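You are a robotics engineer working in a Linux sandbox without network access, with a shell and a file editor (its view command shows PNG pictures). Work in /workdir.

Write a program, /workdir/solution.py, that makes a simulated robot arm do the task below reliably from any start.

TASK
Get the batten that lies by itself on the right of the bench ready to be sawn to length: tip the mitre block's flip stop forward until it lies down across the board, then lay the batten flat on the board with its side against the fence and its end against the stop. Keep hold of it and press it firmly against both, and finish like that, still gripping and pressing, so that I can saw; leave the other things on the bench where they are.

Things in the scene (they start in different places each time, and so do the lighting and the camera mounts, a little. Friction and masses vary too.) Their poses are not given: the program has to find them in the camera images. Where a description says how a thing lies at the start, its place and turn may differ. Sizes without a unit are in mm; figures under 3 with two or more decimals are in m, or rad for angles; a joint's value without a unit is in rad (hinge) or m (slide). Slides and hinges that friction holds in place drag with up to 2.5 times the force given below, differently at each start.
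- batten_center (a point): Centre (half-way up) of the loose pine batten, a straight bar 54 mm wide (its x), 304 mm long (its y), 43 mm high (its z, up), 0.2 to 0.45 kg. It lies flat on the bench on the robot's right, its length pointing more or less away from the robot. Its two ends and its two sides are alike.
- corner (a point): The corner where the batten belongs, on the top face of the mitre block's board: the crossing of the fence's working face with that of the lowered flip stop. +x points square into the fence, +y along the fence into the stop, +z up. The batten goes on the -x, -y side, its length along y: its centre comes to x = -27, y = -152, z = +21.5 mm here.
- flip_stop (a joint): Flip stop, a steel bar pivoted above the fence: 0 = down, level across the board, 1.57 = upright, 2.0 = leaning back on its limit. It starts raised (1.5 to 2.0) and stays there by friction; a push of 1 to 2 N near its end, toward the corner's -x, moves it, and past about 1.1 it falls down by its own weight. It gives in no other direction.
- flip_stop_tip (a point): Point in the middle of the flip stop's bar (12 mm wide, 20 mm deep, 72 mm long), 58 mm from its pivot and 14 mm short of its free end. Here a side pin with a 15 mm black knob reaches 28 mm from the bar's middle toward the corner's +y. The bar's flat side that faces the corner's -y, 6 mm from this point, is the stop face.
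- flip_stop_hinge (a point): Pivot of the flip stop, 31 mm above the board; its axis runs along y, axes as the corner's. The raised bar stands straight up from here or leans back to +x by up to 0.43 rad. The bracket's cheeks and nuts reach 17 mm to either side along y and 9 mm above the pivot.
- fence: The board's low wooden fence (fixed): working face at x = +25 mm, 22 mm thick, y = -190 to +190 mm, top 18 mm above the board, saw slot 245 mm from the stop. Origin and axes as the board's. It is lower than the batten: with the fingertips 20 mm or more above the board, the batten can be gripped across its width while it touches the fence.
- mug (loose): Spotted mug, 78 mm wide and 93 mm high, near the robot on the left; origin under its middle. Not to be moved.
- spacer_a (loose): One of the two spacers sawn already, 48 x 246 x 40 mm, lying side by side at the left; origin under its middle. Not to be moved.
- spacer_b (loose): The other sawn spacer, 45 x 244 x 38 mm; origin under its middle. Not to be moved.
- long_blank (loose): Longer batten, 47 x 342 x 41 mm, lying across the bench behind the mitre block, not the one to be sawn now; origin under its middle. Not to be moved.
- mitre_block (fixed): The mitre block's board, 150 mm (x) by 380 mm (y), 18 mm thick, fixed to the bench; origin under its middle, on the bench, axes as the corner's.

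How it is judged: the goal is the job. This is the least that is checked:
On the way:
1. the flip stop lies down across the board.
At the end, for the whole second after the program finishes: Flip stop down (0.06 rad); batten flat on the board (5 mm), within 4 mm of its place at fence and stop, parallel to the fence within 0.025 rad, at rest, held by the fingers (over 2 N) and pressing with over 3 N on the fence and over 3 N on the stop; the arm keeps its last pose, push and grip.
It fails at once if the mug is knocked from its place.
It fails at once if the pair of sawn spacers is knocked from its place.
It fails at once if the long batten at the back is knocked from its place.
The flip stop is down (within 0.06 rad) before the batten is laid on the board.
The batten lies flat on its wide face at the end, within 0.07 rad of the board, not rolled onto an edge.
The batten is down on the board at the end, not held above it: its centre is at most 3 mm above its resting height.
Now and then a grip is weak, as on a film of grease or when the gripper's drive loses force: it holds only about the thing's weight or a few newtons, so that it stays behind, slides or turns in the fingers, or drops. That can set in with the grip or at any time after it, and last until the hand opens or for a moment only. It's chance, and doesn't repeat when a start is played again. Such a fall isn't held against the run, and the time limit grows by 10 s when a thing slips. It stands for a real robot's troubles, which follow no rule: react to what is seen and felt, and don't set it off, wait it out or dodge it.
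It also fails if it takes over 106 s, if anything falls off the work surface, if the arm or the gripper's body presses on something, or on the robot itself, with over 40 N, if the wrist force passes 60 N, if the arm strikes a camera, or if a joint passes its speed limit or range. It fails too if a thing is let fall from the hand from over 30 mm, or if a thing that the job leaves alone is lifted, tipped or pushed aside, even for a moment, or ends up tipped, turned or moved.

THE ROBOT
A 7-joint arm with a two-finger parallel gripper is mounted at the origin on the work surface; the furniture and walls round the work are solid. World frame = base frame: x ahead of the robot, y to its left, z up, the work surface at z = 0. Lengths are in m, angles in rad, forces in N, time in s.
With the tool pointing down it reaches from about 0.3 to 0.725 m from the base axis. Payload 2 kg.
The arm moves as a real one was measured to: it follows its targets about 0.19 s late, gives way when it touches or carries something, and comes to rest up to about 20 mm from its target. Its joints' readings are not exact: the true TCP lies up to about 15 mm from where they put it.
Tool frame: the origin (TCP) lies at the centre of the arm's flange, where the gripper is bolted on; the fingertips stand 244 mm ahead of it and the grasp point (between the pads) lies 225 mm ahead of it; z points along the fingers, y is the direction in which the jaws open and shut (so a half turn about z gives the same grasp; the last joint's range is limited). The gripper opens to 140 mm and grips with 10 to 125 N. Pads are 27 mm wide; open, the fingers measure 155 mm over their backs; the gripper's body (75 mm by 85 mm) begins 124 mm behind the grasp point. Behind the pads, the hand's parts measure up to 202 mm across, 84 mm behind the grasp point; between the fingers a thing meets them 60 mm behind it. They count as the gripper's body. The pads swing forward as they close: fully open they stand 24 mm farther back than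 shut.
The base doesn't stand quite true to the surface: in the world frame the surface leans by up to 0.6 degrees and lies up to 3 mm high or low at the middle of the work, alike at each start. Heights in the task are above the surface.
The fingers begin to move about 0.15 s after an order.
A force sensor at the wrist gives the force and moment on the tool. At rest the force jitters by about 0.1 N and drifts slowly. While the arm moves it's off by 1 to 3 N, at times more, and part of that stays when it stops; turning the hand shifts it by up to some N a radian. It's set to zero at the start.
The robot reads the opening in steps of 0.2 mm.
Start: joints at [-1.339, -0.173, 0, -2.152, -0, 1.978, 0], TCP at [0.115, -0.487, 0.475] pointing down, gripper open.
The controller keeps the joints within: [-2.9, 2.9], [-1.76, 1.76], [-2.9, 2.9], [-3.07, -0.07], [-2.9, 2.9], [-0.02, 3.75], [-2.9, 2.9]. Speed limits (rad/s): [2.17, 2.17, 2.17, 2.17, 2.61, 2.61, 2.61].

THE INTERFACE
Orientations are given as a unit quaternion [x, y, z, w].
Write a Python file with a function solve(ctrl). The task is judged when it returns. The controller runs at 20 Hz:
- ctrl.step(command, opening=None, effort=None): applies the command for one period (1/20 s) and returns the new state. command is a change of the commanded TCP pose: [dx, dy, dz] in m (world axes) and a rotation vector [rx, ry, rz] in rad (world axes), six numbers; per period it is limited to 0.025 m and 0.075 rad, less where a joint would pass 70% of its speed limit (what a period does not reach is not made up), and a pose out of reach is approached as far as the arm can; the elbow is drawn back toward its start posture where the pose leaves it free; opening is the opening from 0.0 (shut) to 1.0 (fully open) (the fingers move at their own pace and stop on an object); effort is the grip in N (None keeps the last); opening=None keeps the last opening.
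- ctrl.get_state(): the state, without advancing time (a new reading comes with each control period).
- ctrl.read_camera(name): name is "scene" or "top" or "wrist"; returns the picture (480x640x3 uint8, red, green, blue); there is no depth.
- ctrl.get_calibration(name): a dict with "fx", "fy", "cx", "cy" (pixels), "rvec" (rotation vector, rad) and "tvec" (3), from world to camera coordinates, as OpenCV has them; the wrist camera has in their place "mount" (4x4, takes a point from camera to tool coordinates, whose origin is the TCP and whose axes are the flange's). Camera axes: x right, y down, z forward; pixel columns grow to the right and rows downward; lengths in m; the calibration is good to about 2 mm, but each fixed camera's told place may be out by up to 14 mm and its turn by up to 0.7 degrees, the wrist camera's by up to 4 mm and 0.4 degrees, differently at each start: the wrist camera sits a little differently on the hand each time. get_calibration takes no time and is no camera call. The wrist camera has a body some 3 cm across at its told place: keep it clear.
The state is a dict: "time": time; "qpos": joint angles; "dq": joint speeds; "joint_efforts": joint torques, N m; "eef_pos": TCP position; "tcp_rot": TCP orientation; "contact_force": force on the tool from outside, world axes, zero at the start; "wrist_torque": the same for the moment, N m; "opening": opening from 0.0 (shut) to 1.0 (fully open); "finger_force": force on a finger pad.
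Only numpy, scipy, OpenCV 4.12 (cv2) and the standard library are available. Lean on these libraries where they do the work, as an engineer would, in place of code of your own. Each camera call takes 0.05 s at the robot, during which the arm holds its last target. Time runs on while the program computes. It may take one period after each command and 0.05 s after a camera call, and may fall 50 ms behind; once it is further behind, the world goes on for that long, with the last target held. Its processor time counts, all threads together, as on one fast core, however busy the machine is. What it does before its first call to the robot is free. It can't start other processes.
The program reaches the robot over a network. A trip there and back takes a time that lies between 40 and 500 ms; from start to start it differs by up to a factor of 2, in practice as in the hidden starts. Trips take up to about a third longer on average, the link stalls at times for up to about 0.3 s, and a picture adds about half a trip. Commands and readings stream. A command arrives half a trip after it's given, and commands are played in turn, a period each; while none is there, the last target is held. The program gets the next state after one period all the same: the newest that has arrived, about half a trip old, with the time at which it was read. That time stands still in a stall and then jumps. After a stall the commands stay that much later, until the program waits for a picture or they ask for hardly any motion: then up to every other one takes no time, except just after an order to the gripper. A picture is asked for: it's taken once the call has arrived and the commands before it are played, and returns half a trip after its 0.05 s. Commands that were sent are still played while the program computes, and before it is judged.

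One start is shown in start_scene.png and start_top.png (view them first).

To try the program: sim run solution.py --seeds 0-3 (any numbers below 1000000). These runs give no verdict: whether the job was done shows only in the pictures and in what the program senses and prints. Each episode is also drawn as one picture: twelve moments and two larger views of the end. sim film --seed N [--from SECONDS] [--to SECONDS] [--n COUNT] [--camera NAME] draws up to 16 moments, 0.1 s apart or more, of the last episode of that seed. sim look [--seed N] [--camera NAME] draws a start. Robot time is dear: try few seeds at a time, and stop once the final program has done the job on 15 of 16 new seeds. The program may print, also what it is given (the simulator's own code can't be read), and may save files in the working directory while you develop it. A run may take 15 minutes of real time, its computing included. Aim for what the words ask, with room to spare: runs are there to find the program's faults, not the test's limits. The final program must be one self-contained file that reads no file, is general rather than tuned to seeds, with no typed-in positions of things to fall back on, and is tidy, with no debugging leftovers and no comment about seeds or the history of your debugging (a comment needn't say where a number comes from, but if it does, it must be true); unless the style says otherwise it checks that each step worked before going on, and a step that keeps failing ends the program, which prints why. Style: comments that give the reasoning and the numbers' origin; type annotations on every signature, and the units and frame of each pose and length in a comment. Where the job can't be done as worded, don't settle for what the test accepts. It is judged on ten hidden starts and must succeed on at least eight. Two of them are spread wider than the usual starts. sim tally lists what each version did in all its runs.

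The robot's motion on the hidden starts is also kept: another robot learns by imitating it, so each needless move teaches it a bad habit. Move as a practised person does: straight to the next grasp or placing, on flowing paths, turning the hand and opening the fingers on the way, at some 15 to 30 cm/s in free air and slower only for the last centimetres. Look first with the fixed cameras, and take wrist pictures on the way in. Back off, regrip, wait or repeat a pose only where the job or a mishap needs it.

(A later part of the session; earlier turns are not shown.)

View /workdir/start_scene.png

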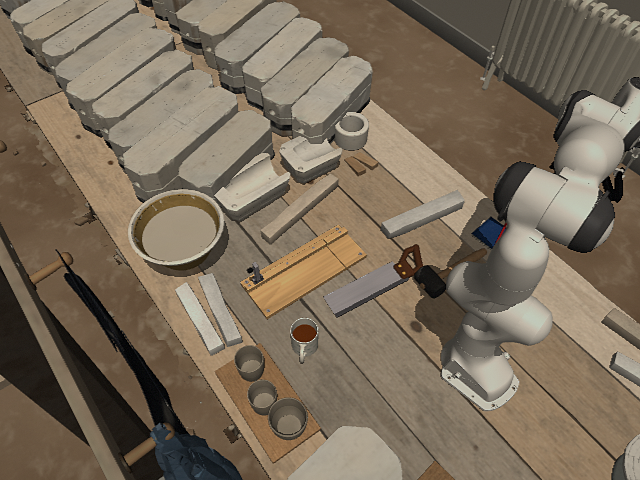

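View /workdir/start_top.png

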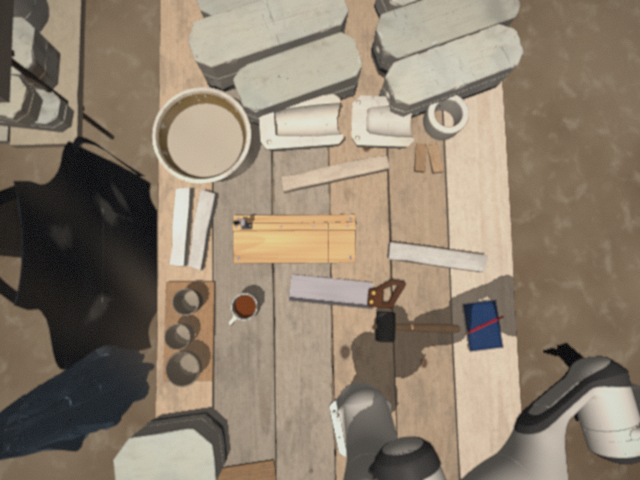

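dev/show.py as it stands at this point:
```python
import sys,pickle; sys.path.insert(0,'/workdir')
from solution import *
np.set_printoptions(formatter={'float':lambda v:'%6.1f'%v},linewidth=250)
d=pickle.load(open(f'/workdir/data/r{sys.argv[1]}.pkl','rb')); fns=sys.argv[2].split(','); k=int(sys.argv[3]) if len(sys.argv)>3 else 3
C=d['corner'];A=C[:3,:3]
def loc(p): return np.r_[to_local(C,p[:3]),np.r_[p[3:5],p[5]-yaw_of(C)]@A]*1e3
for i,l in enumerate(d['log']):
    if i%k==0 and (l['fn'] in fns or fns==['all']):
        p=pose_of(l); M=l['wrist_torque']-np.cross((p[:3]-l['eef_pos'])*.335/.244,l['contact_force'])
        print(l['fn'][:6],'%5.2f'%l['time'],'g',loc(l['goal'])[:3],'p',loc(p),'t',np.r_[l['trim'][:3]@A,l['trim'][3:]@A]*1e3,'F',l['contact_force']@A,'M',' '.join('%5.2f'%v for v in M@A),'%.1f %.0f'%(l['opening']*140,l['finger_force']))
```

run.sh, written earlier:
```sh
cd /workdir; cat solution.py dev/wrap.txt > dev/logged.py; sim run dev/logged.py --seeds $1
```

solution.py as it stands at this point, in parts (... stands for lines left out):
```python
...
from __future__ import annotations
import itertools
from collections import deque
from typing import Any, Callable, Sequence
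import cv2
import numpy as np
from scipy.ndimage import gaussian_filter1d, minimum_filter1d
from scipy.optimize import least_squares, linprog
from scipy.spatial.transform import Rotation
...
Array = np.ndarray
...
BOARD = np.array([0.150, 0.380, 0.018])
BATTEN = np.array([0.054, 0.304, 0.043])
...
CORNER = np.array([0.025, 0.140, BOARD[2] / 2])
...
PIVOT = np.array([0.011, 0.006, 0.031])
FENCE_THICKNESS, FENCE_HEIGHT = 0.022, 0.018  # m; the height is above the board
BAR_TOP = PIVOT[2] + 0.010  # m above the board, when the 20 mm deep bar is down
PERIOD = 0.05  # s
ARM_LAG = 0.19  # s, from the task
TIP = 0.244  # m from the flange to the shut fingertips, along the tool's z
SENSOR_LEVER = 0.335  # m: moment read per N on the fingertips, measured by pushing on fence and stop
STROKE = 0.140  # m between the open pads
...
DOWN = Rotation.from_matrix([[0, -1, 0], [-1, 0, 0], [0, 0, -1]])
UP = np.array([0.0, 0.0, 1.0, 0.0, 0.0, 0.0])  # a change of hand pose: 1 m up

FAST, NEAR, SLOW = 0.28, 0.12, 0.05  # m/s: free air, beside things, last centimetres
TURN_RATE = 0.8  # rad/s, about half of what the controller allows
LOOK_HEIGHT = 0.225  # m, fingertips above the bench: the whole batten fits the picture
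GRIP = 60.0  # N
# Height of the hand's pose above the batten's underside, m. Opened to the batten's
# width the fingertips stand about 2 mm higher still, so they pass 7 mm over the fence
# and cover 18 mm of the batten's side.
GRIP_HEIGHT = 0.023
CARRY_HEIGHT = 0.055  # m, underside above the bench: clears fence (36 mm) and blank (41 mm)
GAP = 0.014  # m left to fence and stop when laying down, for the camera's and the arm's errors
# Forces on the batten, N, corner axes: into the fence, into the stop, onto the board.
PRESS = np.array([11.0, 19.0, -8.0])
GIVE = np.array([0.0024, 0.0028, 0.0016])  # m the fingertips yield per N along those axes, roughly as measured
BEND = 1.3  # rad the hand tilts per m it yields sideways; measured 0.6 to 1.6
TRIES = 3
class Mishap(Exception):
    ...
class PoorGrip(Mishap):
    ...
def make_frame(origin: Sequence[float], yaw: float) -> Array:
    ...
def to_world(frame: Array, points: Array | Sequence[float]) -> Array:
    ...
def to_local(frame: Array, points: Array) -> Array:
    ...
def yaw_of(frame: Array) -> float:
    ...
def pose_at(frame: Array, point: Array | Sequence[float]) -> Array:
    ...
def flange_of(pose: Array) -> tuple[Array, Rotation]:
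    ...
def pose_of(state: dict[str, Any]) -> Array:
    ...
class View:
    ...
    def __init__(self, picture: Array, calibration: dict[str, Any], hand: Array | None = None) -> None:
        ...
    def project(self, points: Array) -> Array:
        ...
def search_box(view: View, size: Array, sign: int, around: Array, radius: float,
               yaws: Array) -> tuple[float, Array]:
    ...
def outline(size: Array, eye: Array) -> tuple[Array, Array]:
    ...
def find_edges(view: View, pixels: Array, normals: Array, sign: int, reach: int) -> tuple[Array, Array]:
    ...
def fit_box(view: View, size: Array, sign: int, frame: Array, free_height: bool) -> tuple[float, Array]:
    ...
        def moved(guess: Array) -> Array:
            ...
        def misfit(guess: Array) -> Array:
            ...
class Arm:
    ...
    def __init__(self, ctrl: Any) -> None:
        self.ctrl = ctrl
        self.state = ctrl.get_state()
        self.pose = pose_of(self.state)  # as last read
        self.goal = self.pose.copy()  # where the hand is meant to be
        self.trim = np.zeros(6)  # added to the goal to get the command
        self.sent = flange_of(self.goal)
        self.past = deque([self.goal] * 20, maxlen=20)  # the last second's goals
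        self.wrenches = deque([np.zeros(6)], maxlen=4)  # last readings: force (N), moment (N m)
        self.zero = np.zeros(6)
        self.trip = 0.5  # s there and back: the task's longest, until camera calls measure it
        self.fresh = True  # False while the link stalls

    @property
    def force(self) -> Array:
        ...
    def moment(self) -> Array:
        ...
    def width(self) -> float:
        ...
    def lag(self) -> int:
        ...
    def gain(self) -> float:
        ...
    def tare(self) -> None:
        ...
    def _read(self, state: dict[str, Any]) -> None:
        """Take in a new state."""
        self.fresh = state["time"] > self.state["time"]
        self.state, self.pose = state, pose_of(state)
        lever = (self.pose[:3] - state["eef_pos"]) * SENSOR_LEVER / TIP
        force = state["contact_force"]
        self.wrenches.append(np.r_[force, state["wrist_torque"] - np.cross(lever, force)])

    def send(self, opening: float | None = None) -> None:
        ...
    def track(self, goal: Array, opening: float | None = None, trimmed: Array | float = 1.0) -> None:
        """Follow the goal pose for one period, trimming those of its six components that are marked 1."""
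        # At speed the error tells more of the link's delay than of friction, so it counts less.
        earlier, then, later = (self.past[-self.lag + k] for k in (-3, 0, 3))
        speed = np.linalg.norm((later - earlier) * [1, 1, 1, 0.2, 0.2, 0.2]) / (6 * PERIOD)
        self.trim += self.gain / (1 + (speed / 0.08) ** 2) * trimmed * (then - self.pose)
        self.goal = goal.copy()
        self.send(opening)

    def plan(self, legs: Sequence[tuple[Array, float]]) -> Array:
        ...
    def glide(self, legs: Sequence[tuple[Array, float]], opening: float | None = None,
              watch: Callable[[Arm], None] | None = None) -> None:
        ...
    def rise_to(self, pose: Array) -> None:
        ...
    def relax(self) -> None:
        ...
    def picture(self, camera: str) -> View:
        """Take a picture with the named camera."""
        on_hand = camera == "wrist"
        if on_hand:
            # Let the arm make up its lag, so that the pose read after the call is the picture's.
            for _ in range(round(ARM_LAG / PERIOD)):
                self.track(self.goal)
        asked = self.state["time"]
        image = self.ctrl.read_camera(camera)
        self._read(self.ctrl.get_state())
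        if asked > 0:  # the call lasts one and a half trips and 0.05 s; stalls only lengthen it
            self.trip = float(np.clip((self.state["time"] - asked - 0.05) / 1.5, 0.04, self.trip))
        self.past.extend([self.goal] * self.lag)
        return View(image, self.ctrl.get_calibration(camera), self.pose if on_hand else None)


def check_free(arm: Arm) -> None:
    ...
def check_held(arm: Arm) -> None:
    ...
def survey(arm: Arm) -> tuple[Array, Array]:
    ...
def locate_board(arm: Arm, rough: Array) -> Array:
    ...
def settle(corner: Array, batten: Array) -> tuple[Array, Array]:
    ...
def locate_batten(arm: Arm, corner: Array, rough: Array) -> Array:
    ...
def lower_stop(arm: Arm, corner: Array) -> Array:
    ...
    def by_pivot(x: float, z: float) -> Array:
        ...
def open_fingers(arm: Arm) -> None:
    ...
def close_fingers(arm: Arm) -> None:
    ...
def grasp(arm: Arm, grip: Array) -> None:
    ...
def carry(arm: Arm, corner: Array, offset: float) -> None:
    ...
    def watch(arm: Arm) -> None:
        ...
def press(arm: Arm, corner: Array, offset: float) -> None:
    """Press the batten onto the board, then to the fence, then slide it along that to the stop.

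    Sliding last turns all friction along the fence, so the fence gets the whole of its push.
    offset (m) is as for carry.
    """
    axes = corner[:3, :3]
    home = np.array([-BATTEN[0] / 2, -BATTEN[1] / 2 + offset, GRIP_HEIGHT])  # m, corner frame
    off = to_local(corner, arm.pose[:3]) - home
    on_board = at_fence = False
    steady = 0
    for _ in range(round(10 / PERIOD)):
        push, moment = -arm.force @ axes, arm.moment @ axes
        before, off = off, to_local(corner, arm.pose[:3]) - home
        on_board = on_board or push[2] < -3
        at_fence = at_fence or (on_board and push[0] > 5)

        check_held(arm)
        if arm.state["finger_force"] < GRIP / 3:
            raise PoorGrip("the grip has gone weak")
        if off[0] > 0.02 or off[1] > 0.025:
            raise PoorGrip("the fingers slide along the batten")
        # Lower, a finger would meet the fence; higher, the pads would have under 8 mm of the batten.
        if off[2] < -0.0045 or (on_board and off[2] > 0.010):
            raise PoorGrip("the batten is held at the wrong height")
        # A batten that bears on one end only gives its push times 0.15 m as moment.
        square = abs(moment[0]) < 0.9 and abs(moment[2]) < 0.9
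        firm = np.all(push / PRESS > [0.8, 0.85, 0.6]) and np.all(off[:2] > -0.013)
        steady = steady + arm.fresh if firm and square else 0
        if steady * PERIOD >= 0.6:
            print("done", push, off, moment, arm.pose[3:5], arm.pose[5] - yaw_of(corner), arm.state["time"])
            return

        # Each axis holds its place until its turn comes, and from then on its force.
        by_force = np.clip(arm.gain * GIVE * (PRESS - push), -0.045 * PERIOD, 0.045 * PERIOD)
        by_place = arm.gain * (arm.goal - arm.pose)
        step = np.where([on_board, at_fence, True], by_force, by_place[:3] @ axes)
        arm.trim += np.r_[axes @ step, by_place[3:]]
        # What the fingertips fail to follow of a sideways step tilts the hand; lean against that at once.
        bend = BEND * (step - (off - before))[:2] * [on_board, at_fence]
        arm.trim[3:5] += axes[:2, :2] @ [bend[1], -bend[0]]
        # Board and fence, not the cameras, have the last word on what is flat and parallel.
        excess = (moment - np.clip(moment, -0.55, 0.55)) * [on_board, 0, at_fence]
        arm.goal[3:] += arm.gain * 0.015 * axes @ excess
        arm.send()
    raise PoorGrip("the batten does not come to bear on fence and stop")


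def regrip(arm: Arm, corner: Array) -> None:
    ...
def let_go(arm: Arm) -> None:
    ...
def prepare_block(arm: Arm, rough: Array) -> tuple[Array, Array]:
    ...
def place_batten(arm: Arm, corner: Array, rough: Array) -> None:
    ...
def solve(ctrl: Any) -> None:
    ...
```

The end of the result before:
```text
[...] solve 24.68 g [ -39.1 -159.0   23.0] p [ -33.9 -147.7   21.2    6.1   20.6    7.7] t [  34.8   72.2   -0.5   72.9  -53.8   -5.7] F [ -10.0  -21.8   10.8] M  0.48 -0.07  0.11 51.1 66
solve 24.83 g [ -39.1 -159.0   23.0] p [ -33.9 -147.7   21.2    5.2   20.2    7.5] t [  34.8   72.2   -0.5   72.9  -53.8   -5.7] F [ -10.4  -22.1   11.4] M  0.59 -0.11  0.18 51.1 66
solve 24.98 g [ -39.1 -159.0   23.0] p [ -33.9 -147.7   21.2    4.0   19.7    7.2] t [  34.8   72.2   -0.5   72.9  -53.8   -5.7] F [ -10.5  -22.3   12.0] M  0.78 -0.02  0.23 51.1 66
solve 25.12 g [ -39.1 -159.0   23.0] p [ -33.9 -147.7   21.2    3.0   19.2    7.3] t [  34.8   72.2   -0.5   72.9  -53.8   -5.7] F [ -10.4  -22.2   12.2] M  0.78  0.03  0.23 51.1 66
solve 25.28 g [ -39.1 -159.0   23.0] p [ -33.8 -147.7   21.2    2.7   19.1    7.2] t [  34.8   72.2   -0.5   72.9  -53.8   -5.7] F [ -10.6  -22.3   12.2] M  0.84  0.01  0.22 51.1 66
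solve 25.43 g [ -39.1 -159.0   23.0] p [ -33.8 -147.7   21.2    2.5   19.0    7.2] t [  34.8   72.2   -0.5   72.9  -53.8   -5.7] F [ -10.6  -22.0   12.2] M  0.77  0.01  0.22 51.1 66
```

```bash
cd /workdir; python3 dev/show.py 10022 locate_batten,grasp,close_fingers 2 | sed -n '22,62p'; python3 dev/show.py 10022 relax,open_fingers,regrip 3; python3 dev/show.py 12482 press,solve 4;  python3 dev/show.py 12482 lower_stop,locate_batten 3 | sed -n '14,34p'
```

```text
locate 10.53 g [ -69.5 -443.9  195.4] p [ -56.4 -332.5  164.9    6.1   -7.0   46.9] t [  -6.3   -2.1   -0.4   13.2   -4.8  -14.2] F [   0.6    0.7   -0.5] M -0.21  0.14  0.01 140.0 0
locate 10.64 g [ -71.1 -468.1  200.8] p [ -59.1 -361.1  171.6   11.6   -7.2   53.5] t [  -6.4   -2.2   -0.4   13.1   -4.7  -13.8] F [  -0.2   -1.4    0.4] M  0.49 -0.10  0.01 140.0 0
locate 10.72 g [ -72.3 -485.3  204.6] p [ -61.2 -383.7  176.5   13.4   -8.3   59.2] t [  -6.4   -2.2   -0.3   13.0   -4.7  -13.4] F [   0.6   -0.1   -0.4] M  0.06  0.14 -0.01 140.0 0
locate 10.84 g [ -72.8 -493.8  206.5] p [ -65.4 -415.5  182.2   14.8  -10.3   67.6] t [  -6.5   -2.3   -0.2   12.9   -4.6  -13.0] F [   0.5    0.0    0.3] M  0.00  0.10 -0.00 140.0 0
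locate 10.93 g [ -73.0 -496.1  207.0] p [ -68.9 -437.6  185.8   15.9  -11.5   73.4] t [  -6.5   -2.3   -0.1   12.7   -4.5  -12.6] F [   0.0   -0.1    0.7] M  0.01 -0.03 -0.00 140.0 0
locate 11.03 g [ -73.0 -496.2  207.0] p [ -72.3 -462.0  190.4   17.4  -13.2   79.2] t [  -6.5   -2.4   -0.0   12.5   -4.3  -12.1] F [  -1.0   -0.5    1.2] M  0.05 -0.32 -0.01 140.0 0
locate 11.12 g [ -73.0 -496.2  207.0] p [ -74.3 -479.8  194.6   18.7  -15.4   83.0] t [  -6.5   -2.5    0.2   12.1   -4.0  -11.3] F [   0.2   -1.5    0.8] M  0.31  0.06  0.00 140.0 0
grasp 11.63 g [ -73.0 -496.2  206.9] p [ -76.1 -495.0  200.4   15.9  -17.0   95.3] t [  -6.2   -2.6    0.9   10.6   -2.5   -8.4] F [   0.1   -0.2    0.0] M  0.08  0.01  0.00 140.0 0
grasp 11.73 g [ -73.2 -497.0  204.3] p [ -76.1 -494.9  200.4   15.6  -16.8   95.7] t [  -5.7   -2.8    1.9    8.2    0.1   -4.0] F [   0.2   -0.0   -0.0] M  0.02  0.05  0.00 140.0 0
grasp 11.83 g [ -73.8 -499.8  195.3] p [ -76.1 -495.0  200.5   15.5  -16.8   95.6] t [  -5.3   -3.0    2.8    5.9    2.6    0.3] F [   0.2   -0.3    0.1] M  0.10  0.03  0.01 140.0 0
grasp 11.93 g [ -74.9 -505.3  177.6] p [ -76.2 -495.2  200.5   15.5  -16.6   95.9] t [  -4.8   -3.2    3.8    3.5    5.1    4.6] F [   0.3   -0.5    0.1] M  0.17  0.08  0.01 140.0 0
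grasp 12.03 g [ -76.5 -512.7  153.4] p [ -76.4 -495.3  200.7   14.7  -16.1   98.2] t [  -4.3   -3.3    4.7    1.3    7.5    8.7] F [   0.1   -0.1    0.2] M  0.03 -0.01  0.00 140.0 0
grasp 12.13 g [ -78.2 -520.9  126.9] p [ -76.6 -495.8  200.6   13.5  -15.7  101.6] t [  -4.0   -3.5    5.2   -0.1    9.1   11.3] F [   0.1    0.0    0.5] M  0.02  0.00  0.01 140.0 0
grasp 12.22 g [ -79.8 -528.7  101.0] p [ -77.6 -497.5  198.4   12.6  -10.8  104.9] t [  -3.8   -3.6    5.1   -0.8    9.8   12.3] F [   0.1    0.4    1.7] M -0.07 -0.01  0.01 140.0 0
grasp 12.22 g [ -81.1 -534.8   78.0] p [ -77.6 -497.5  198.4   12.6  -10.8  104.9] t [  -3.8   -3.7    5.0   -0.9   10.0   12.5] F [   0.1    0.4    1.7] M -0.07 -0.01  0.01 140.0 0
grasp 12.43 g [ -81.9 -538.5   59.5] p [ -81.0 -510.1  168.9    7.7    5.1  110.9] t [  -3.8   -3.7    4.8   -1.0   10.0   12.6] F [   0.3    0.3    1.9] M -0.06  0.02 -0.01 140.0 0
grasp 12.53 g [ -82.2 -539.8   45.2] p [ -83.4 -517.5  147.3    4.0   14.0  112.2] t [  -3.7   -3.8    4.5   -1.1    9.9   12.7] F [   0.4   -0.4   -1.5] M  0.07  0.07 -0.00 140.0 0
grasp 12.63 g [ -82.2 -540.0   33.4] p [ -85.8 -523.0  129.0    1.0   24.8  112.9] t [  -3.6   -3.9    4.0   -1.1    9.6   12.8] F [   0.5   -0.6    0.5] M  0.25  0.07  0.02 140.0 0
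grasp 12.72 g [ -82.2 -540.0   23.7] p [ -85.3 -528.0  115.0   -3.9   22.3  115.1] t [  -3.6   -4.0    3.3   -1.1    9.2   12.9] F [  -0.7   -0.1    1.1] M  0.09 -0.40 -0.00 140.0 0
grasp 12.82 g [ -82.2 -540.0   16.2] p [ -86.4 -534.8   96.1   -9.8   21.0  117.2] t [  -3.5   -4.2    2.2   -1.0    8.7   13.0] F [  -0.5    0.5    0.2] M -0.11 -0.30 -0.00 140.0 0
grasp 12.93 g [ -82.2 -540.0   10.9] p [ -89.0 -541.2   74.2  -13.2   23.6  117.6] t [  -3.3   -4.3    0.6   -0.6    7.9   13.0] F [   0.1   -0.2    0.2] M  0.09 -0.06 -0.01 140.0 0
grasp 13.03 g [ -82.2 -540.0    7.4] p [ -90.8 -544.5   57.6  -14.0   26.5  117.3] t [  -2.9   -4.2   -1.0    0.1    6.7   13.0] F [   0.1   -1.1   -1.3] M  0.35 -0.06  0.00 140.0 0
grasp 13.12 g [ -82.2 -540.0    5.6] p [ -91.4 -545.9   44.0  -14.5   28.3  117.4] t [  -2.3   -3.9   -2.8    1.0    4.9   13.0] F [  -0.0   -0.2   -0.2] M  0.11 -0.10  0.01 140.0 0
grasp 13.23 g [ -82.2 -540.0    5.0] p [ -91.1 -545.8   30.6  -14.9   28.6  118.1] t [  -1.6   -3.4   -4.7    2.3    2.5   13.0] F [   0.6   -0.3    0.0] M  0.17  0.10 -0.01 140.0 0
grasp 13.33 g [ -82.2 -540.0    5.0] p [ -90.5 -545.3   21.7  -14.9   28.0  118.8] t [  -0.6   -2.8   -6.5    3.9   -0.6   12.9] F [   0.4   -0.7   -0.4] M  0.30  0.02 -0.01 140.0 0
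close_ 13.42 g [ -82.2 -540.0    5.0] p [ -90.1 -545.2   15.7  -14.7   27.3  119.1] t [   0.5   -2.1   -8.0    5.8   -4.3   12.8] F [  -0.4   -0.2   -0.3] M  0.13 -0.24  0.01 140.0 0
close_ 13.53 g [ -82.2 -540.0    5.0] p [ -89.6 -545.2    9.1  -14.1   26.1  119.2] t [   1.6   -1.3   -9.1    7.9   -8.1   12.5] F [  -0.0   -0.1   -0.3] M  0.07 -0.12  0.02 140.0 0
close_ 13.63 g [ -82.2 -540.0    5.0] p [ -89.0 -545.2    5.0  -13.2   24.7  119.1] t [   2.7   -0.5   -9.5   10.0  -12.0   12.3] F [   0.2   -0.2   -0.0] M  0.11 -0.02  0.01 140.0 0
close_ 13.73 g [ -82.2 -540.0    5.0] p [ -88.2 -544.9    2.2  -12.0   22.4  119.1] t [   3.6    0.2   -9.4   12.0  -15.6   12.1] F [   0.3   -0.4   -0.4] M  0.19  0.00  0.00 140.0 0
close_ 13.83 g [ -82.2 -540.0    5.0] p [ -87.1 -544.3    0.3  -10.4   19.3  119.0] t [   4.5    1.0   -9.0   13.7  -18.9   11.8] F [  -0.1   -0.4    0.3] M  0.20 -0.11  0.01 140.0 0
close_ 13.93 g [ -82.2 -540.0    5.0] p [ -85.8 -543.6   -1.1   -8.5   15.5  118.9] t [   5.2    1.6   -8.2   15.2  -21.6   11.6] F [   0.0   -0.4   -0.5] M  0.17 -0.10  0.02 117.6 0
close_ 14.03 g [ -82.2 -540.0    5.0] p [ -84.7 -542.8   -2.2   -6.3   11.8  118.8] t [   5.7    2.1   -7.3   16.4  -23.9   11.4] F [  -0.0   -0.4   -0.1] M  0.16 -0.10  0.01 92.6 0
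close_ 14.13 g [ -82.2 -540.0    5.0] p [ -83.6 -542.1   -2.9   -4.1    8.2  118.6] t [   6.0    2.5   -6.1   17.3  -25.5   11.3] F [  -0.2   -0.2    0.0] M  0.10 -0.16  0.01 67.7 0
close_ 14.23 g [ -82.2 -540.0    5.0] p [ -81.4 -541.6   -1.9   -2.6    1.4  119.1] t [   6.2    2.8   -4.9   17.8  -26.6   11.1] F [   1.0   -0.2   -1.8] M  0.01 -0.20 -0.05 51.3 63
close_ 19.53 g [ -39.1 -159.0   23.0] p [ -47.8 -157.5   13.5    1.2   15.8    2.3] t [  -8.4    1.4    4.8   10.8   15.3    9.9] F [   0.4   -0.1    0.3] M  0.11  0.00 -0.01 104.9 0
close_ 19.62 g [ -39.1 -159.0   23.0] p [ -47.5 -157.9   13.6    0.4   15.3    2.0] t [  -7.5    1.2    6.0   10.9   13.6    9.9] F [   0.6   -0.1    0.3] M  0.09  0.08 -0.01 104.9 0
close_ 19.73 g [ -39.1 -159.0   23.0] p [ -46.8 -158.4   14.4   -0.1   13.5    1.2] t [  -6.4    1.1    7.3   10.9   11.6    9.7] F [   0.5   -0.3    0.3] M  0.17  0.07 -0.00 104.9 0
close_ 19.82 g [ -39.1 -159.0   23.0] p [ -46.0 -158.8   15.6   -0.2   11.1    0.5] t [  -5.2    1.0    8.5   10.9    9.7    9.6] F [   0.5   -0.3    0.2] M  0.15  0.06  0.00 104.9 0
close_ 19.93 g [ -39.1 -159.0   23.0] p [ -45.0 -159.1   17.0   -0.1    8.3   -0.1] t [  -4.2    1.0    9.6   10.9    8.1    9.5] F [   0.2   -0.2    0.2] M  0.12 -0.05  0.01 104.9 0
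close_ 20.02 g [ -39.1 -159.0   23.0] p [ -44.3 -159.4   18.1   -0.1    6.2   -0.6] t [  -3.4    1.0   10.4   11.0    7.0    9.6] F [   0.1    0.2    0.1] M  0.01 -0.09  0.00 84.8 0
close_ 20.13 g [ -39.1 -159.0   23.0] p [ -42.9 -159.6   19.5    0.3    2.8   -1.2] t [  -2.6    1.1   11.1   11.0    6.1    9.7] F [   2.5    0.0    0.8] M -0.05 -0.07 -0.06 57.7 1
relax 17.78 g [ -27.7 -160.0   18.3] p [ -44.8 -159.3   18.2    6.1   13.2    6.6] t [   0.0    0.0    0.0    0.0    0.0    0.0] F [  -1.8    0.2    3.1] M  0.24 -0.14  0.06 51.3 64
relax 17.93 g [ -36.8 -159.5   18.3] p [ -42.5 -159.8   18.1    5.1    9.9    4.4] t [   0.0    0.0    0.0    0.0    0.0    0.0] F [  -0.6    0.1   -1.6] M  0.32 -0.12  0.02 51.3 64
relax 18.08 g [ -45.4 -159.1   18.3] p [ -40.1 -160.6   18.0    4.7    5.2    1.8] t [   0.0    0.0    0.0    0.0    0.0    0.0] F [  -1.1    0.1    0.4] M  0.35 -0.20  0.06 51.3 64
relax 18.23 g [ -47.3 -159.0   18.3] p [ -39.1 -161.1   17.9    3.9    2.8    1.1] t [   0.0    0.0    0.0    0.0    0.0    0.0] F [  -1.0    0.4    0.7] M  0.39 -0.19  0.03 51.3 64
open_f 18.38 g [ -47.3 -159.0   18.3] p [ -39.2 -161.0   17.8    3.0    2.5    1.7] t [  -1.8    0.5    0.1    0.8    2.9    1.7] F [  -1.7   -1.2    4.4] M  0.44 -0.27 -0.06 51.3 64
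open_f 18.53 g [ -47.3 -159.0   18.3] p [ -39.2 -161.0   17.8    2.5    2.4    2.1] t [  -3.6    0.9    0.2    1.8    5.9    3.3] F [  -1.0   -1.4    4.9] M  0.38 -0.21 -0.06 51.3 64
open_f 18.68 g [ -47.3 -159.0   18.3] p [ -39.2 -161.0   17.8    1.8    2.1    2.5] t [  -5.5    1.4    0.3    2.9    9.0    4.8] F [  -0.6   -1.6    4.6] M  0.51 -0.24 -0.13 51.3 64
open_f 18.83 g [ -47.3 -159.0   18.3] p [ -41.0 -160.8   16.6    0.1    4.5    3.9] t [  -7.2    1.8    0.5    4.3   12.0    6.2] F [  -0.0   -0.1    0.3] M  0.07 -0.10  0.00 73.6 0
regrip 18.98 g [ -46.4 -159.0   18.8] p [ -44.1 -159.5   15.0   -0.7    8.7    5.9] t [  -8.3    2.1    1.0    6.0   14.1    7.1] F [  -0.0   -0.2    0.4] M  0.13 -0.09  0.01 104.7 0
regrip 19.13 g [ -43.0 -159.0   20.8] p [ -45.8 -158.3   14.2    0.1   11.2    5.4] t [  -8.9    2.1    1.8    7.7   15.5    7.7] F [   0.3   -0.0    0.2] M  0.08 -0.03 -0.01 104.9 0
regrip 19.28 g [ -39.8 -159.0   22.6] p [ -47.0 -157.8   13.8    0.8   13.8    3.5] t [  -9.2    1.9    2.8    9.3   16.4    8.6] F [   0.5    0.0    0.3] M  0.06  0.05 -0.01 104.9 0
regrip 19.41 g [ -39.1 -159.0   23.0] p [ -47.7 -157.4   13.5    1.5   15.8    2.8] t [  -9.0    1.6    3.9   10.4   16.2    9.6] F [   0.4   -0.0    0.6] M  0.07  0.03 -0.01 104.9 0
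press 18.12 g [ -41.0 -165.4   21.0] p [ -55.6 -166.3   27.3    6.1    4.7   27.8] t [   5.6    1.4    1.9   -2.6  -20.8    3.2] F [  -0.0    0.3   -2.6] M -0.09 -0.12  0.01 50.8 63
press 18.32 g [ -41.0 -165.4   21.0] p [ -52.4 -165.8   25.5    5.9    1.0   27.7] t [   8.8    1.6   -0.6   -4.1  -21.5   -3.4] F [  -0.1    0.0   -0.0] M  0.23  0.16  0.08 50.8 64
press 18.52 g [ -41.0 -165.4   21.0] p [ -50.2 -165.4   25.5    4.6   -1.2   26.1] t [  13.9    1.7   -2.1   -5.4  -25.1  -10.0] F [  -1.0    0.1    2.0] M  0.37  0.07  0.10 50.8 64
press 18.72 g [ -41.0 -165.4   21.0] p [ -47.0 -165.0   25.6    3.5   -3.8   20.7] t [  19.7    1.6   -3.1   -6.4  -28.2  -15.8] F [  -1.7    0.1    4.0] M  0.44  0.21  0.11 50.8 64
press 18.93 g [ -41.0 -165.4   21.0] p [ -43.1 -164.7   25.7    2.6   -7.0   14.0] t [  25.0    1.5   -3.4   -7.1  -29.7  -20.2] F [  -2.4    0.6    5.0] M  0.32  0.11  0.12 50.8 64
press 19.12 g [ -41.0 -165.4   21.0] p [ -37.9 -164.3   25.9    2.2  -11.0    7.4] t [  30.1    1.3   -3.4   -7.5  -27.3  -22.9] F [  -2.5    0.2    5.9] M  0.51  0.15  0.10 50.8 64
press 19.33 g [ -41.0 -165.4   21.0] p [ -31.6 -164.1   26.1    2.1  -15.5    2.0] t [  35.2    1.0   -3.1   -7.8  -23.3  -24.2] F [  -6.9    0.9   12.5] M  0.61  0.90  0.20 50.8 65
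press 19.52 g [ -41.0 -165.4   21.0] p [ -31.6 -164.1   26.0   -0.1  -13.3    1.8] t [  37.8   10.0   -1.1    3.9  -21.1  -24.7] F [  -6.7    0.7    9.1] M  0.44  0.43  0.17 50.8 64
press 19.73 g [ -41.0 -165.4   21.0] p [ -31.2 -164.2   25.9   -3.4   -4.8    1.9] t [  40.0   19.0    0.4   16.7  -20.9  -25.1] F [  -8.4    1.1    9.5] M  0.62  0.38  0.15 50.8 64
press 19.92 g [ -41.0 -165.4   21.0] p [ -30.9 -164.2   25.8   -6.6    6.1    2.1] t [  41.0   28.0    1.9   30.3  -21.8  -25.6] F [ -10.5   -1.3    9.1] M  0.61 -0.18  0.17 50.8 64
press 20.12 g [ -41.0 -165.4   21.0] p [ -30.8 -164.0   26.0   -7.6   12.4    0.6] t [  41.3   37.0    3.3   44.5  -24.0  -25.9] F [ -11.0   -4.3    8.6] M  0.63 -0.23  0.44 50.8 64
press 20.32 g [ -41.0 -165.4   21.0] p [ -30.7 -162.9   26.1   -6.3   16.9   -1.3] t [  41.4   45.6    4.5   58.2  -27.5  -25.9] F [ -11.0   -6.2    8.5] M  0.71 -0.16  0.75 50.8 65
press 20.52 g [ -41.0 -165.4   21.0] p [ -30.9 -154.8   26.2    3.5   18.6   -1.9] t [  41.6   53.7    5.5   62.7  -32.1  -25.5] F [ -10.5   -5.4    7.0] M  0.29 -0.21  0.73 50.8 65
press 20.73 g [ -41.0 -165.4   21.0] p [ -31.0 -147.9   26.3   12.2   19.6   -3.0] t [  42.4   62.5    6.1   62.6  -38.0  -24.8] F [ -10.9   -7.3    7.8] M -0.06 -0.14  0.90 50.8 65
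press 20.93 g [ -41.0 -165.4   21.0] p [ -31.0 -147.7   26.3   12.0   19.5   -2.8] t [  42.7   69.1    7.1   69.2  -43.0  -23.7] F [ -10.7   -9.9    8.2] M -0.16 -0.14  0.84 50.8 65
press 21.12 g [ -41.0 -165.4   21.0] p [ -30.9 -147.5   26.4   10.4   19.0   -1.5] t [  42.7   73.7    8.4   73.9  -47.5  -22.5] F [ -12.2  -13.6    9.8] M -0.02 -0.15  0.71 50.8 65
press 21.33 g [ -41.0 -165.4   21.0] p [ -30.9 -147.3   26.4    8.3   18.5   -0.3] t [  42.0   75.9   10.3   76.1  -51.2  -21.5] F [ -12.6  -16.0   11.0] M  0.03 -0.01  0.55 50.8 65
press 21.51 g [ -41.0 -165.4   21.0] p [ -30.9 -147.2   26.4    7.2   18.2    0.4] t [  41.1   76.9   12.6   77.1  -54.3  -20.6] F [ -13.2  -17.6   11.8] M  0.14 -0.02  0.45 50.8 65
press 21.73 g [ -41.0 -165.4   21.0] p [ -30.9 -147.2   26.4    5.9   17.9    1.2] t [  40.0   77.0   14.9   77.4  -57.2  -19.8] F [ -12.9  -18.3   10.6] M  0.19 -0.05  0.34 50.8 65
solve 21.93 g [ -41.0 -165.4   21.0] p [ -30.8 -147.1   26.4    4.9   17.5    1.8] t [  39.5   76.9   15.8   77.4  -58.7  -19.5] F [ -12.5  -18.5    9.1] M  0.25 -0.02  0.26 50.8 64
solve 22.12 g [ -41.0 -165.4   21.0] p [ -30.8 -147.1   26.5    4.0   17.2    2.0] t [  39.5   76.9   15.8   77.4  -58.7  -19.5] F [ -12.4  -18.8    8.1] M  0.34 -0.05  0.23 50.8 64
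solve 22.29 g [ -41.0 -165.4   21.0] p [ -30.8 -147.1   26.5    3.4   17.0    2.0] t [  39.5   76.9   15.8   77.4  -58.7  -19.5] F [ -12.3  -18.7    7.2] M  0.31 -0.08  0.27 50.8 64
solve 22.51 g [ -41.0 -165.4   21.0] p [ -30.8 -147.1   26.5    2.9   16.9    1.7] t [  39.5   76.9   15.8   77.4  -58.7  -19.5] F [ -12.2  -18.6    7.3] M  0.27 -0.01  0.33 50.8 64
solve 22.73 g [ -41.0 -165.4   21.0] p [ -30.8 -147.1   26.5    2.4   16.8    1.4] t [  39.5   76.9   15.8   77.4  -58.7  -19.5] F [ -12.4  -18.8    7.4] M  0.35 -0.05  0.39 50.8 64
lower_  7.38 g [ -22.2    6.0   69.3] p [  44.3   15.4   72.9   -3.2   22.8   10.1] t [   2.4    3.5    4.3    1.6    0.6  -18.8] F [   0.4   -0.3    0.3] M -0.03 -0.34 -0.01 -0.0 1
lower_  7.54 g [ -32.9    6.0   60.7] p [  27.7   15.5   77.7   -3.2   13.8   10.2] t [   1.5    3.0    4.5    1.8   -0.4  -19.4] F [   1.5    0.3    1.9] M -0.07  0.10  0.01 -0.0 0
lower_  7.69 g [ -37.1    6.0   54.0] p [   9.6   15.2   78.0   -3.5   11.1    9.8] t [   0.4    2.5    4.6    2.0   -1.2  -19.9] F [   0.5    0.2    1.8] M  0.03 -0.17  0.01 -0.0 0
lower_  7.84 g [ -37.8    6.0   48.7] p [  -9.4   14.5   71.6   -5.6   13.3    9.4] t [  -0.7    1.9    4.4    2.2   -1.9  -20.5] F [  -0.6    1.3    1.0] M -0.27 -0.35  0.01 -0.0 0
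lower_  8.00 g [ -38.1    6.0   43.5] p [ -25.7   11.9   60.1  -10.5   17.0    9.0] t [  -1.7    1.3    4.2    2.7   -3.0  -21.3] F [  -0.6    0.7    0.1] M -0.16 -0.25  0.01 -0.0 0
lower_  8.12 g [ -38.5    6.0   38.2] p [ -32.7    9.3   52.8  -12.8   18.1    7.9] t [  -2.4    0.7    4.3    4.1   -5.0  -22.3] F [  -0.8    0.6   -0.1] M -0.14 -0.32  0.01 -0.0 0
lower_  8.28 g [ -38.9    6.0   33.0] p [ -35.7    6.8   47.0  -13.5   16.6    4.6] t [  -2.9    0.4    4.5    6.0   -7.6  -23.2] F [   0.0    0.8   -0.1] M -0.22 -0.09  0.00 -0.0 0
lower_  8.41 g [ -39.3    6.0   27.7] p [ -36.8    5.5   42.6  -13.2   14.7    1.7] t [  -3.1    0.3    4.7    8.0  -10.0  -23.7] F [   0.3    0.4   -0.0] M -0.06 -0.01 -0.00 -0.0 0
lower_  8.59 g [ -39.7    6.0   22.5] p [ -37.3    5.3   41.1  -10.7    8.7   -1.9] t [  -3.3    0.4    4.7    9.8  -11.9  -23.8] F [  -1.0    0.1    4.7] M -0.02 -0.14  0.02 -0.0 2
lower_  8.72 g [ -40.1    6.0   17.3] p [ -37.3    5.4   41.0   -8.5    2.7   -3.9] t [  -3.5    0.5    4.0   11.4  -13.0  -23.4] F [  -1.0    0.1    7.6] M -0.05 -0.04  0.03 -0.0 4
locate  8.89 g [ -40.1    6.0   20.1] p [ -37.4    5.4   40.9   -5.7   -4.1   -6.4] t [  -3.8    0.6    2.6   12.5  -13.0  -22.7] F [  -1.3    0.0   10.0] M -0.11  0.02  0.04 -0.0 5
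locate  9.03 g [ -40.1    5.8   37.6] p [ -37.5    5.5   40.8   -3.8   -9.1   -8.2] t [  -4.1    0.7    0.3   13.2  -12.1  -21.6] F [  -1.6   -0.4   12.6] M -0.04  0.12  0.05 -0.0 6
locate  9.19 g [ -40.3   -0.3   68.3] p [ -37.6    5.5   40.7   -1.8  -14.3  -10.3] t [  -4.4    0.8   -2.9   13.7  -10.3  -20.1] F [  -1.7   -0.6   13.8] M -0.02  0.15  0.06 -0.0 7
locate  9.34 g [ -41.0  -24.1   90.8] p [ -37.6    5.6   40.9   -0.8  -16.0  -12.9] t [  -4.9    0.9   -6.8   14.0   -7.8  -18.3] F [  -0.5    0.0    9.2] M -0.08  0.02  0.05 -0.0 4
locate  9.48 g [ -42.2  -62.5  101.8] p [ -37.5    5.7   41.4    1.3  -15.6  -17.6] t [  -5.0    0.9   -8.1   14.0   -6.6  -17.3] F [  -0.4    1.0   -0.5] M -0.30 -0.16  0.01 0.0 0
locate  9.65 g [ -43.6 -103.5  110.4] p [ -36.9    1.7   50.5    3.3  -14.8  -29.9] t [  -5.1    0.9   -8.0   13.9   -6.1  -16.7] F [  -0.8    1.4   -1.0] M -0.28 -0.28 -0.00 16.2 0
locate  9.78 g [ -44.9 -144.6  119.1] p [ -34.6  -13.6   68.4    1.5  -16.3  -39.3] t [  -5.2    0.8   -7.5   13.9   -5.8  -16.1] F [   0.2    2.2    1.2] M -0.49  0.01 -0.01 49.5 0
locate  9.94 g [ -46.2 -185.7  127.8] p [ -32.5  -50.6   86.0   -1.1  -18.6  -54.1] t [  -5.3    0.6   -7.2   13.9   -5.5  -15.6] F [   0.6    1.8    1.2] M -0.43  0.15 -0.01 88.9 0
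locate 10.09 g [ -47.5 -226.7  136.5] p [ -32.6  -96.5   95.8   -4.7  -16.4  -72.4] t [  -5.5    0.4   -7.0   13.9   -5.2  -15.3] F [  -0.0    1.2    0.4] M -0.35 -0.04 -0.00 126.5 0
locate 10.23 g [ -48.8 -267.8  145.2] p [ -34.3 -139.5  103.5   -7.5  -13.6  -89.7] t [  -5.6    0.4   -6.8   14.0   -5.0  -14.9] F [   0.4    0.5    0.1] M -0.12  0.05  0.00 140.0 0
locate 10.40 g [ -50.1 -308.9  153.9] p [ -37.4 -187.0  113.4   -9.9  -11.3 -108.5] t [  -5.8    0.4   -6.6   14.1   -4.8  -14.5] F [  -0.1    2.0    0.1] M -0.60 -0.10 -0.00 140.0 0
```

```bash
cd /workdir; python3 - <<'E'
s=open('solution.py').read()
def rep(a,b):
    global s
    assert s.count(a)==1,a
    s=s.replace(a,b)
def between(a,b,new):
    global s
    i=s.index(a); j=s.index(b,i); s=s[:i]+new+s[j:]
between("        # At speed the error","        self.goal = goal.copy()",'''        # The hand may be following any of the goals given about a lag ago. Only its distance
        # from the nearest is an error, and at speed even that tells little, so it counts less.
        due = np.array(self.past)[-self.lag - self.backlog - 3:-self.lag + 1]
        nearest = due[np.linalg.norm(due[:, :3] - self.pose[:3], axis=1).argmin()]
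        speed = np.linalg.norm(due[-1, :3] - due[-2, :3]) / PERIOD
        self.trim += self.gain / (1 + (speed / 0.08) ** 2) * trimmed * (nearest - self.pose)
''')
rep("deque([self.goal] * 20, maxlen=20)  # the last second's goals","deque([self.goal] * 30, maxlen=30)  # the goals of the last 1.5 s")
rep("        self.fresh = True  # False while the link stalls\n","        self.fresh = True  # False while the link stalls\n        self.backlog = 0  # periods by which stalls may have put off the commands\n")
rep('''        self.state, self.pose = state, pose_of(state)
''','''        self.backlog = min(self.backlog + (not self.fresh), 7)
        self.state, self.pose = state, pose_of(state)
''')
rep("        self.past.extend([self.goal] * self.lag)\n","        self.backlog = 0  # waiting for a picture clears it\n        self.past.extend([self.goal] * len(self.past))\n")
rep("GRIP_HEIGHT = 0.023","GRIP_HEIGHT = 0.024")
rep("pass 7 mm over the fence\n# and cover 18 mm","pass 8 mm over the fence\n# and cover 17 mm")
rep("off[2] < -0.0045 or (on_board and off[2] > 0.010)","off[2] < -0.006 or (on_board and off[2] > 0.009)")
open('solution.py','w').write(s)
E
bash dev/run.sh 10-15 | tee /tmp/o
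```

```text
seed 10: ran (24.5 s, 0.17 s of it while the program computed)
  peaks (forces smoothed over 0.04 s; joint_speed as a share of its limit): {'wrist_N': 25.65, 'joint_speed': 0.38}
  printed:
    board 0.9 [0.5903 0.0427 0.0105] -0.16543043985743652 [ 0.0145 -0.0248  0.0015]
    stop 0.003993467977824856 [-1.3576 -1.3112  7.0139] [ 0.6052  0.1863  0.0645 -0.0082  0.0037 -0.17  ]
    batten 0.8125 [ 0.5691 -0.3303  0.027 ] 0.20986031459454305 [-0.  0.] [-0.0043 -0.0076  0.    ]
    grasp [ 0.0017  0.0004  0.0022  0.0082  0.0043 -0.0007] 0.050616
    done [ 12.7672  20.914  -13.2105] [-0.0001  0.0056  0.0039] [ 0.2854 -0.0199  0.4336] [0.0205 0.0203] 0.0008635319987476964 20.8917
    The batten is held against fence and stop.
    tag 12297 trip 0.24999999999999997
seed 11: ran (23.54 s, 0.12 s of it while the program computed)
  peaks (forces smoothed over 0.04 s; joint_speed as a share of its limit): {'wrist_N': 25.69, 'joint_speed': 0.44}
  printed:
    board 0.9375 [0.5699 0.2105 0.0132] -0.21491419240794932 [ 0.0397 -0.0138  0.0042]
    stop 0.0029557147671411266 [-0.7973 -1.9532  6.7742] [ 0.5917  0.3541  0.0662 -0.0072  0.0027 -0.2223]
    batten 0.8125 [ 0.5753 -0.2044  0.0287] 0.1390691064827614 [-0.  0.] [-0.0098 -0.0088  0.    ]
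    grasp [ 0.0024  0.0001  0.0037  0.0052  0.0036 -0.0003] 0.050616
    done [ 11.1196  19.1454 -11.568 ] [-0.0092  0.0039  0.0053] [0.6742 0.2185 0.3359] [-0.004   0.0132] 0.001282054028921925 20.1167
    The batten is held against fence and stop.
    tag 12243 trip 0.19446666666666632
seed 12: ran (23.97 s, 0.12 s of it while the program computed)
  peaks (forces smoothed over 0.04 s; joint_speed as a share of its limit): {'wrist_N': 24.99, 'joint_speed': 0.38}
  printed:
    board 0.925 [0.6034 0.1008 0.014 ] -0.15745257139526028 [ 0.0126 -0.0124  0.005 ]
    stop 0.0011258601811638125 [-0.6633 -1.4741  6.7676] [ 0.6171  0.2455  0.0652 -0.0053  0.0017 -0.1624]
    batten 0.85 [ 0.5546 -0.3451  0.0277] 0.4690573945641361 [-0.  0.] [-0.0069 -0.0063  0.    ]
    grasp [ 0.0025 -0.0004  0.0034  0.0063  0.0011 -0.0013] 0.050616
    done [ 10.5887  19.2451 -11.2547] [-0.0029  0.0073  0.0053] [0.413  0.3094 0.5841] [-0.0005  0.0213] 0.0015351631326579185 20.5
    The batten is held against fence and stop.
    tag 11632 trip 0.19446666666666632
seed 13: ran (26.26 s, 0.11 s of it while the program computed)
  peaks (forces smoothed over 0.04 s; joint_speed as a share of its limit): {'wrist_N': 27.04, 'joint_speed': 0.41}
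  printed:
    board 0.925 [0.6035 0.1653 0.0147] -0.12419265483105776 [ 0.0167 -0.0155  0.0057]
    stop 0.001075798319721287 [-0.4794 -0.8192  6.9191] [ 0.6101  0.3106  0.0658 -0.006   0.0041 -0.1296]
    batten 0.85 [ 0.6398 -0.2829  0.0283] 0.016711651721375304 [-0.  0.] [-0.0027 -0.0037  0.    ]
    grasp [ 0.0006  0.0003  0.0009  0.0083  0.0076 -0.002 ] 0.051756
    done [ 11.5442  21.6723 -13.271 ] [-0.0086  0.0076  0.0035] [0.1946 0.5586 0.6035] [0.0151 0.0238] 0.0018136930298068288 22.3583
    The batten is held against fence and stop.
    tag 15114 trip 0.24446666666666642
seed 14: ran (30.51 s, 0.13 s of it while the program computed)
  peaks (forces smoothed over 0.04 s; joint_speed as a share of its limit): {'wrist_N': 30.97, 'joint_speed': 0.39}
  printed:
    board 0.85 [0.5312 0.1439 0.0125] 0.12047103572008899 [ 0.0173 -0.0267  0.0035]
    stop 0.0021784355000773747 [-0.8816 -1.9713  6.2001] [ 0.504   0.2839  0.0647 -0.0109  0.0027  0.1158]
    batten 0.8375 [ 0.6387 -0.3241  0.0272] -0.159382434562529 [-0.  0.] [-0.0049 -0.0136  0.    ]
    grasp [ 0.0021 -0.0006  0.0005  0.0044  0.0001  0.002 ] 0.051756
    Mishap: the pads are 34 mm apart, not the batten's width.
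    batten 0.8375 [ 0.6473 -0.3345  0.0272] -0.15234500376477123 [-0.  0.] [ 0.0026 -0.0067  0.    ]
    grasp [ 0.0009 -0.0022  0.0035 -0.0092  0.0059 -0.0086] 0.050844
    done [ 11.9794  19.3242 -12.4787] [-0.0027 -0.001   0.0037] [-0.0076  0.193  -0.553 ] [0.0025 0.0144] -0.00802079162475823 27.2833
    The batten is held against fence and stop.
    tag 14734 trip 0.17219999999999944
seed 15: ran (27.96 s, 0.14 s of it while the program computed)
  peaks (forces smoothed over 0.04 s; joint_speed as a share of its limit): {'wrist_N': 25.63, 'joint_speed': 0.44}
  printed:
    board 0.9 [0.5643 0.204  0.0151] -0.2095322425776418 [ 0.0218 -0.0179  0.0061]
    stop 0.0009053499786223704 [-1.697  -1.2059  6.0662] [ 0.5841  0.3491  0.066  -0.0035  0.0062 -0.2027]
    batten 0.7625 [ 0.4933 -0.1711  0.0285] -0.09295257234636962 [-0.  0.] [-0.0061 -0.0046  0.    ]
    grasp [-0.0002 -0.0025  0.0082 -0.0079  0.0026  0.0009] 0.049932000000000004
    Regripping: the batten is held at the wrong height.
    done [ 10.907   18.782  -11.0577] [-0.0026  0.004   0.0052] [0.5865 0.0846 0.5822] [-0.0048  0.0189] 0.011725730760310527 24.25
    The batten is held against fence and stop.
    tag 14000 trip 0.2499999999999999
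seed 10 drawn, picture: /workdir/pics/film_30_10.png
seed 11 drawn, picture: /workdir/pics/film_30_11.png
seed 12 drawn, picture: /workdir/pics/film_30_12.png
seed 13 drawn, picture: /workdir/pics/film_30_13.png
seed 14 drawn, picture: /workdir/pics/film_30_14.png
seed 15 drawn, picture: /workdir/pics/film_30_15.png
6 run
```

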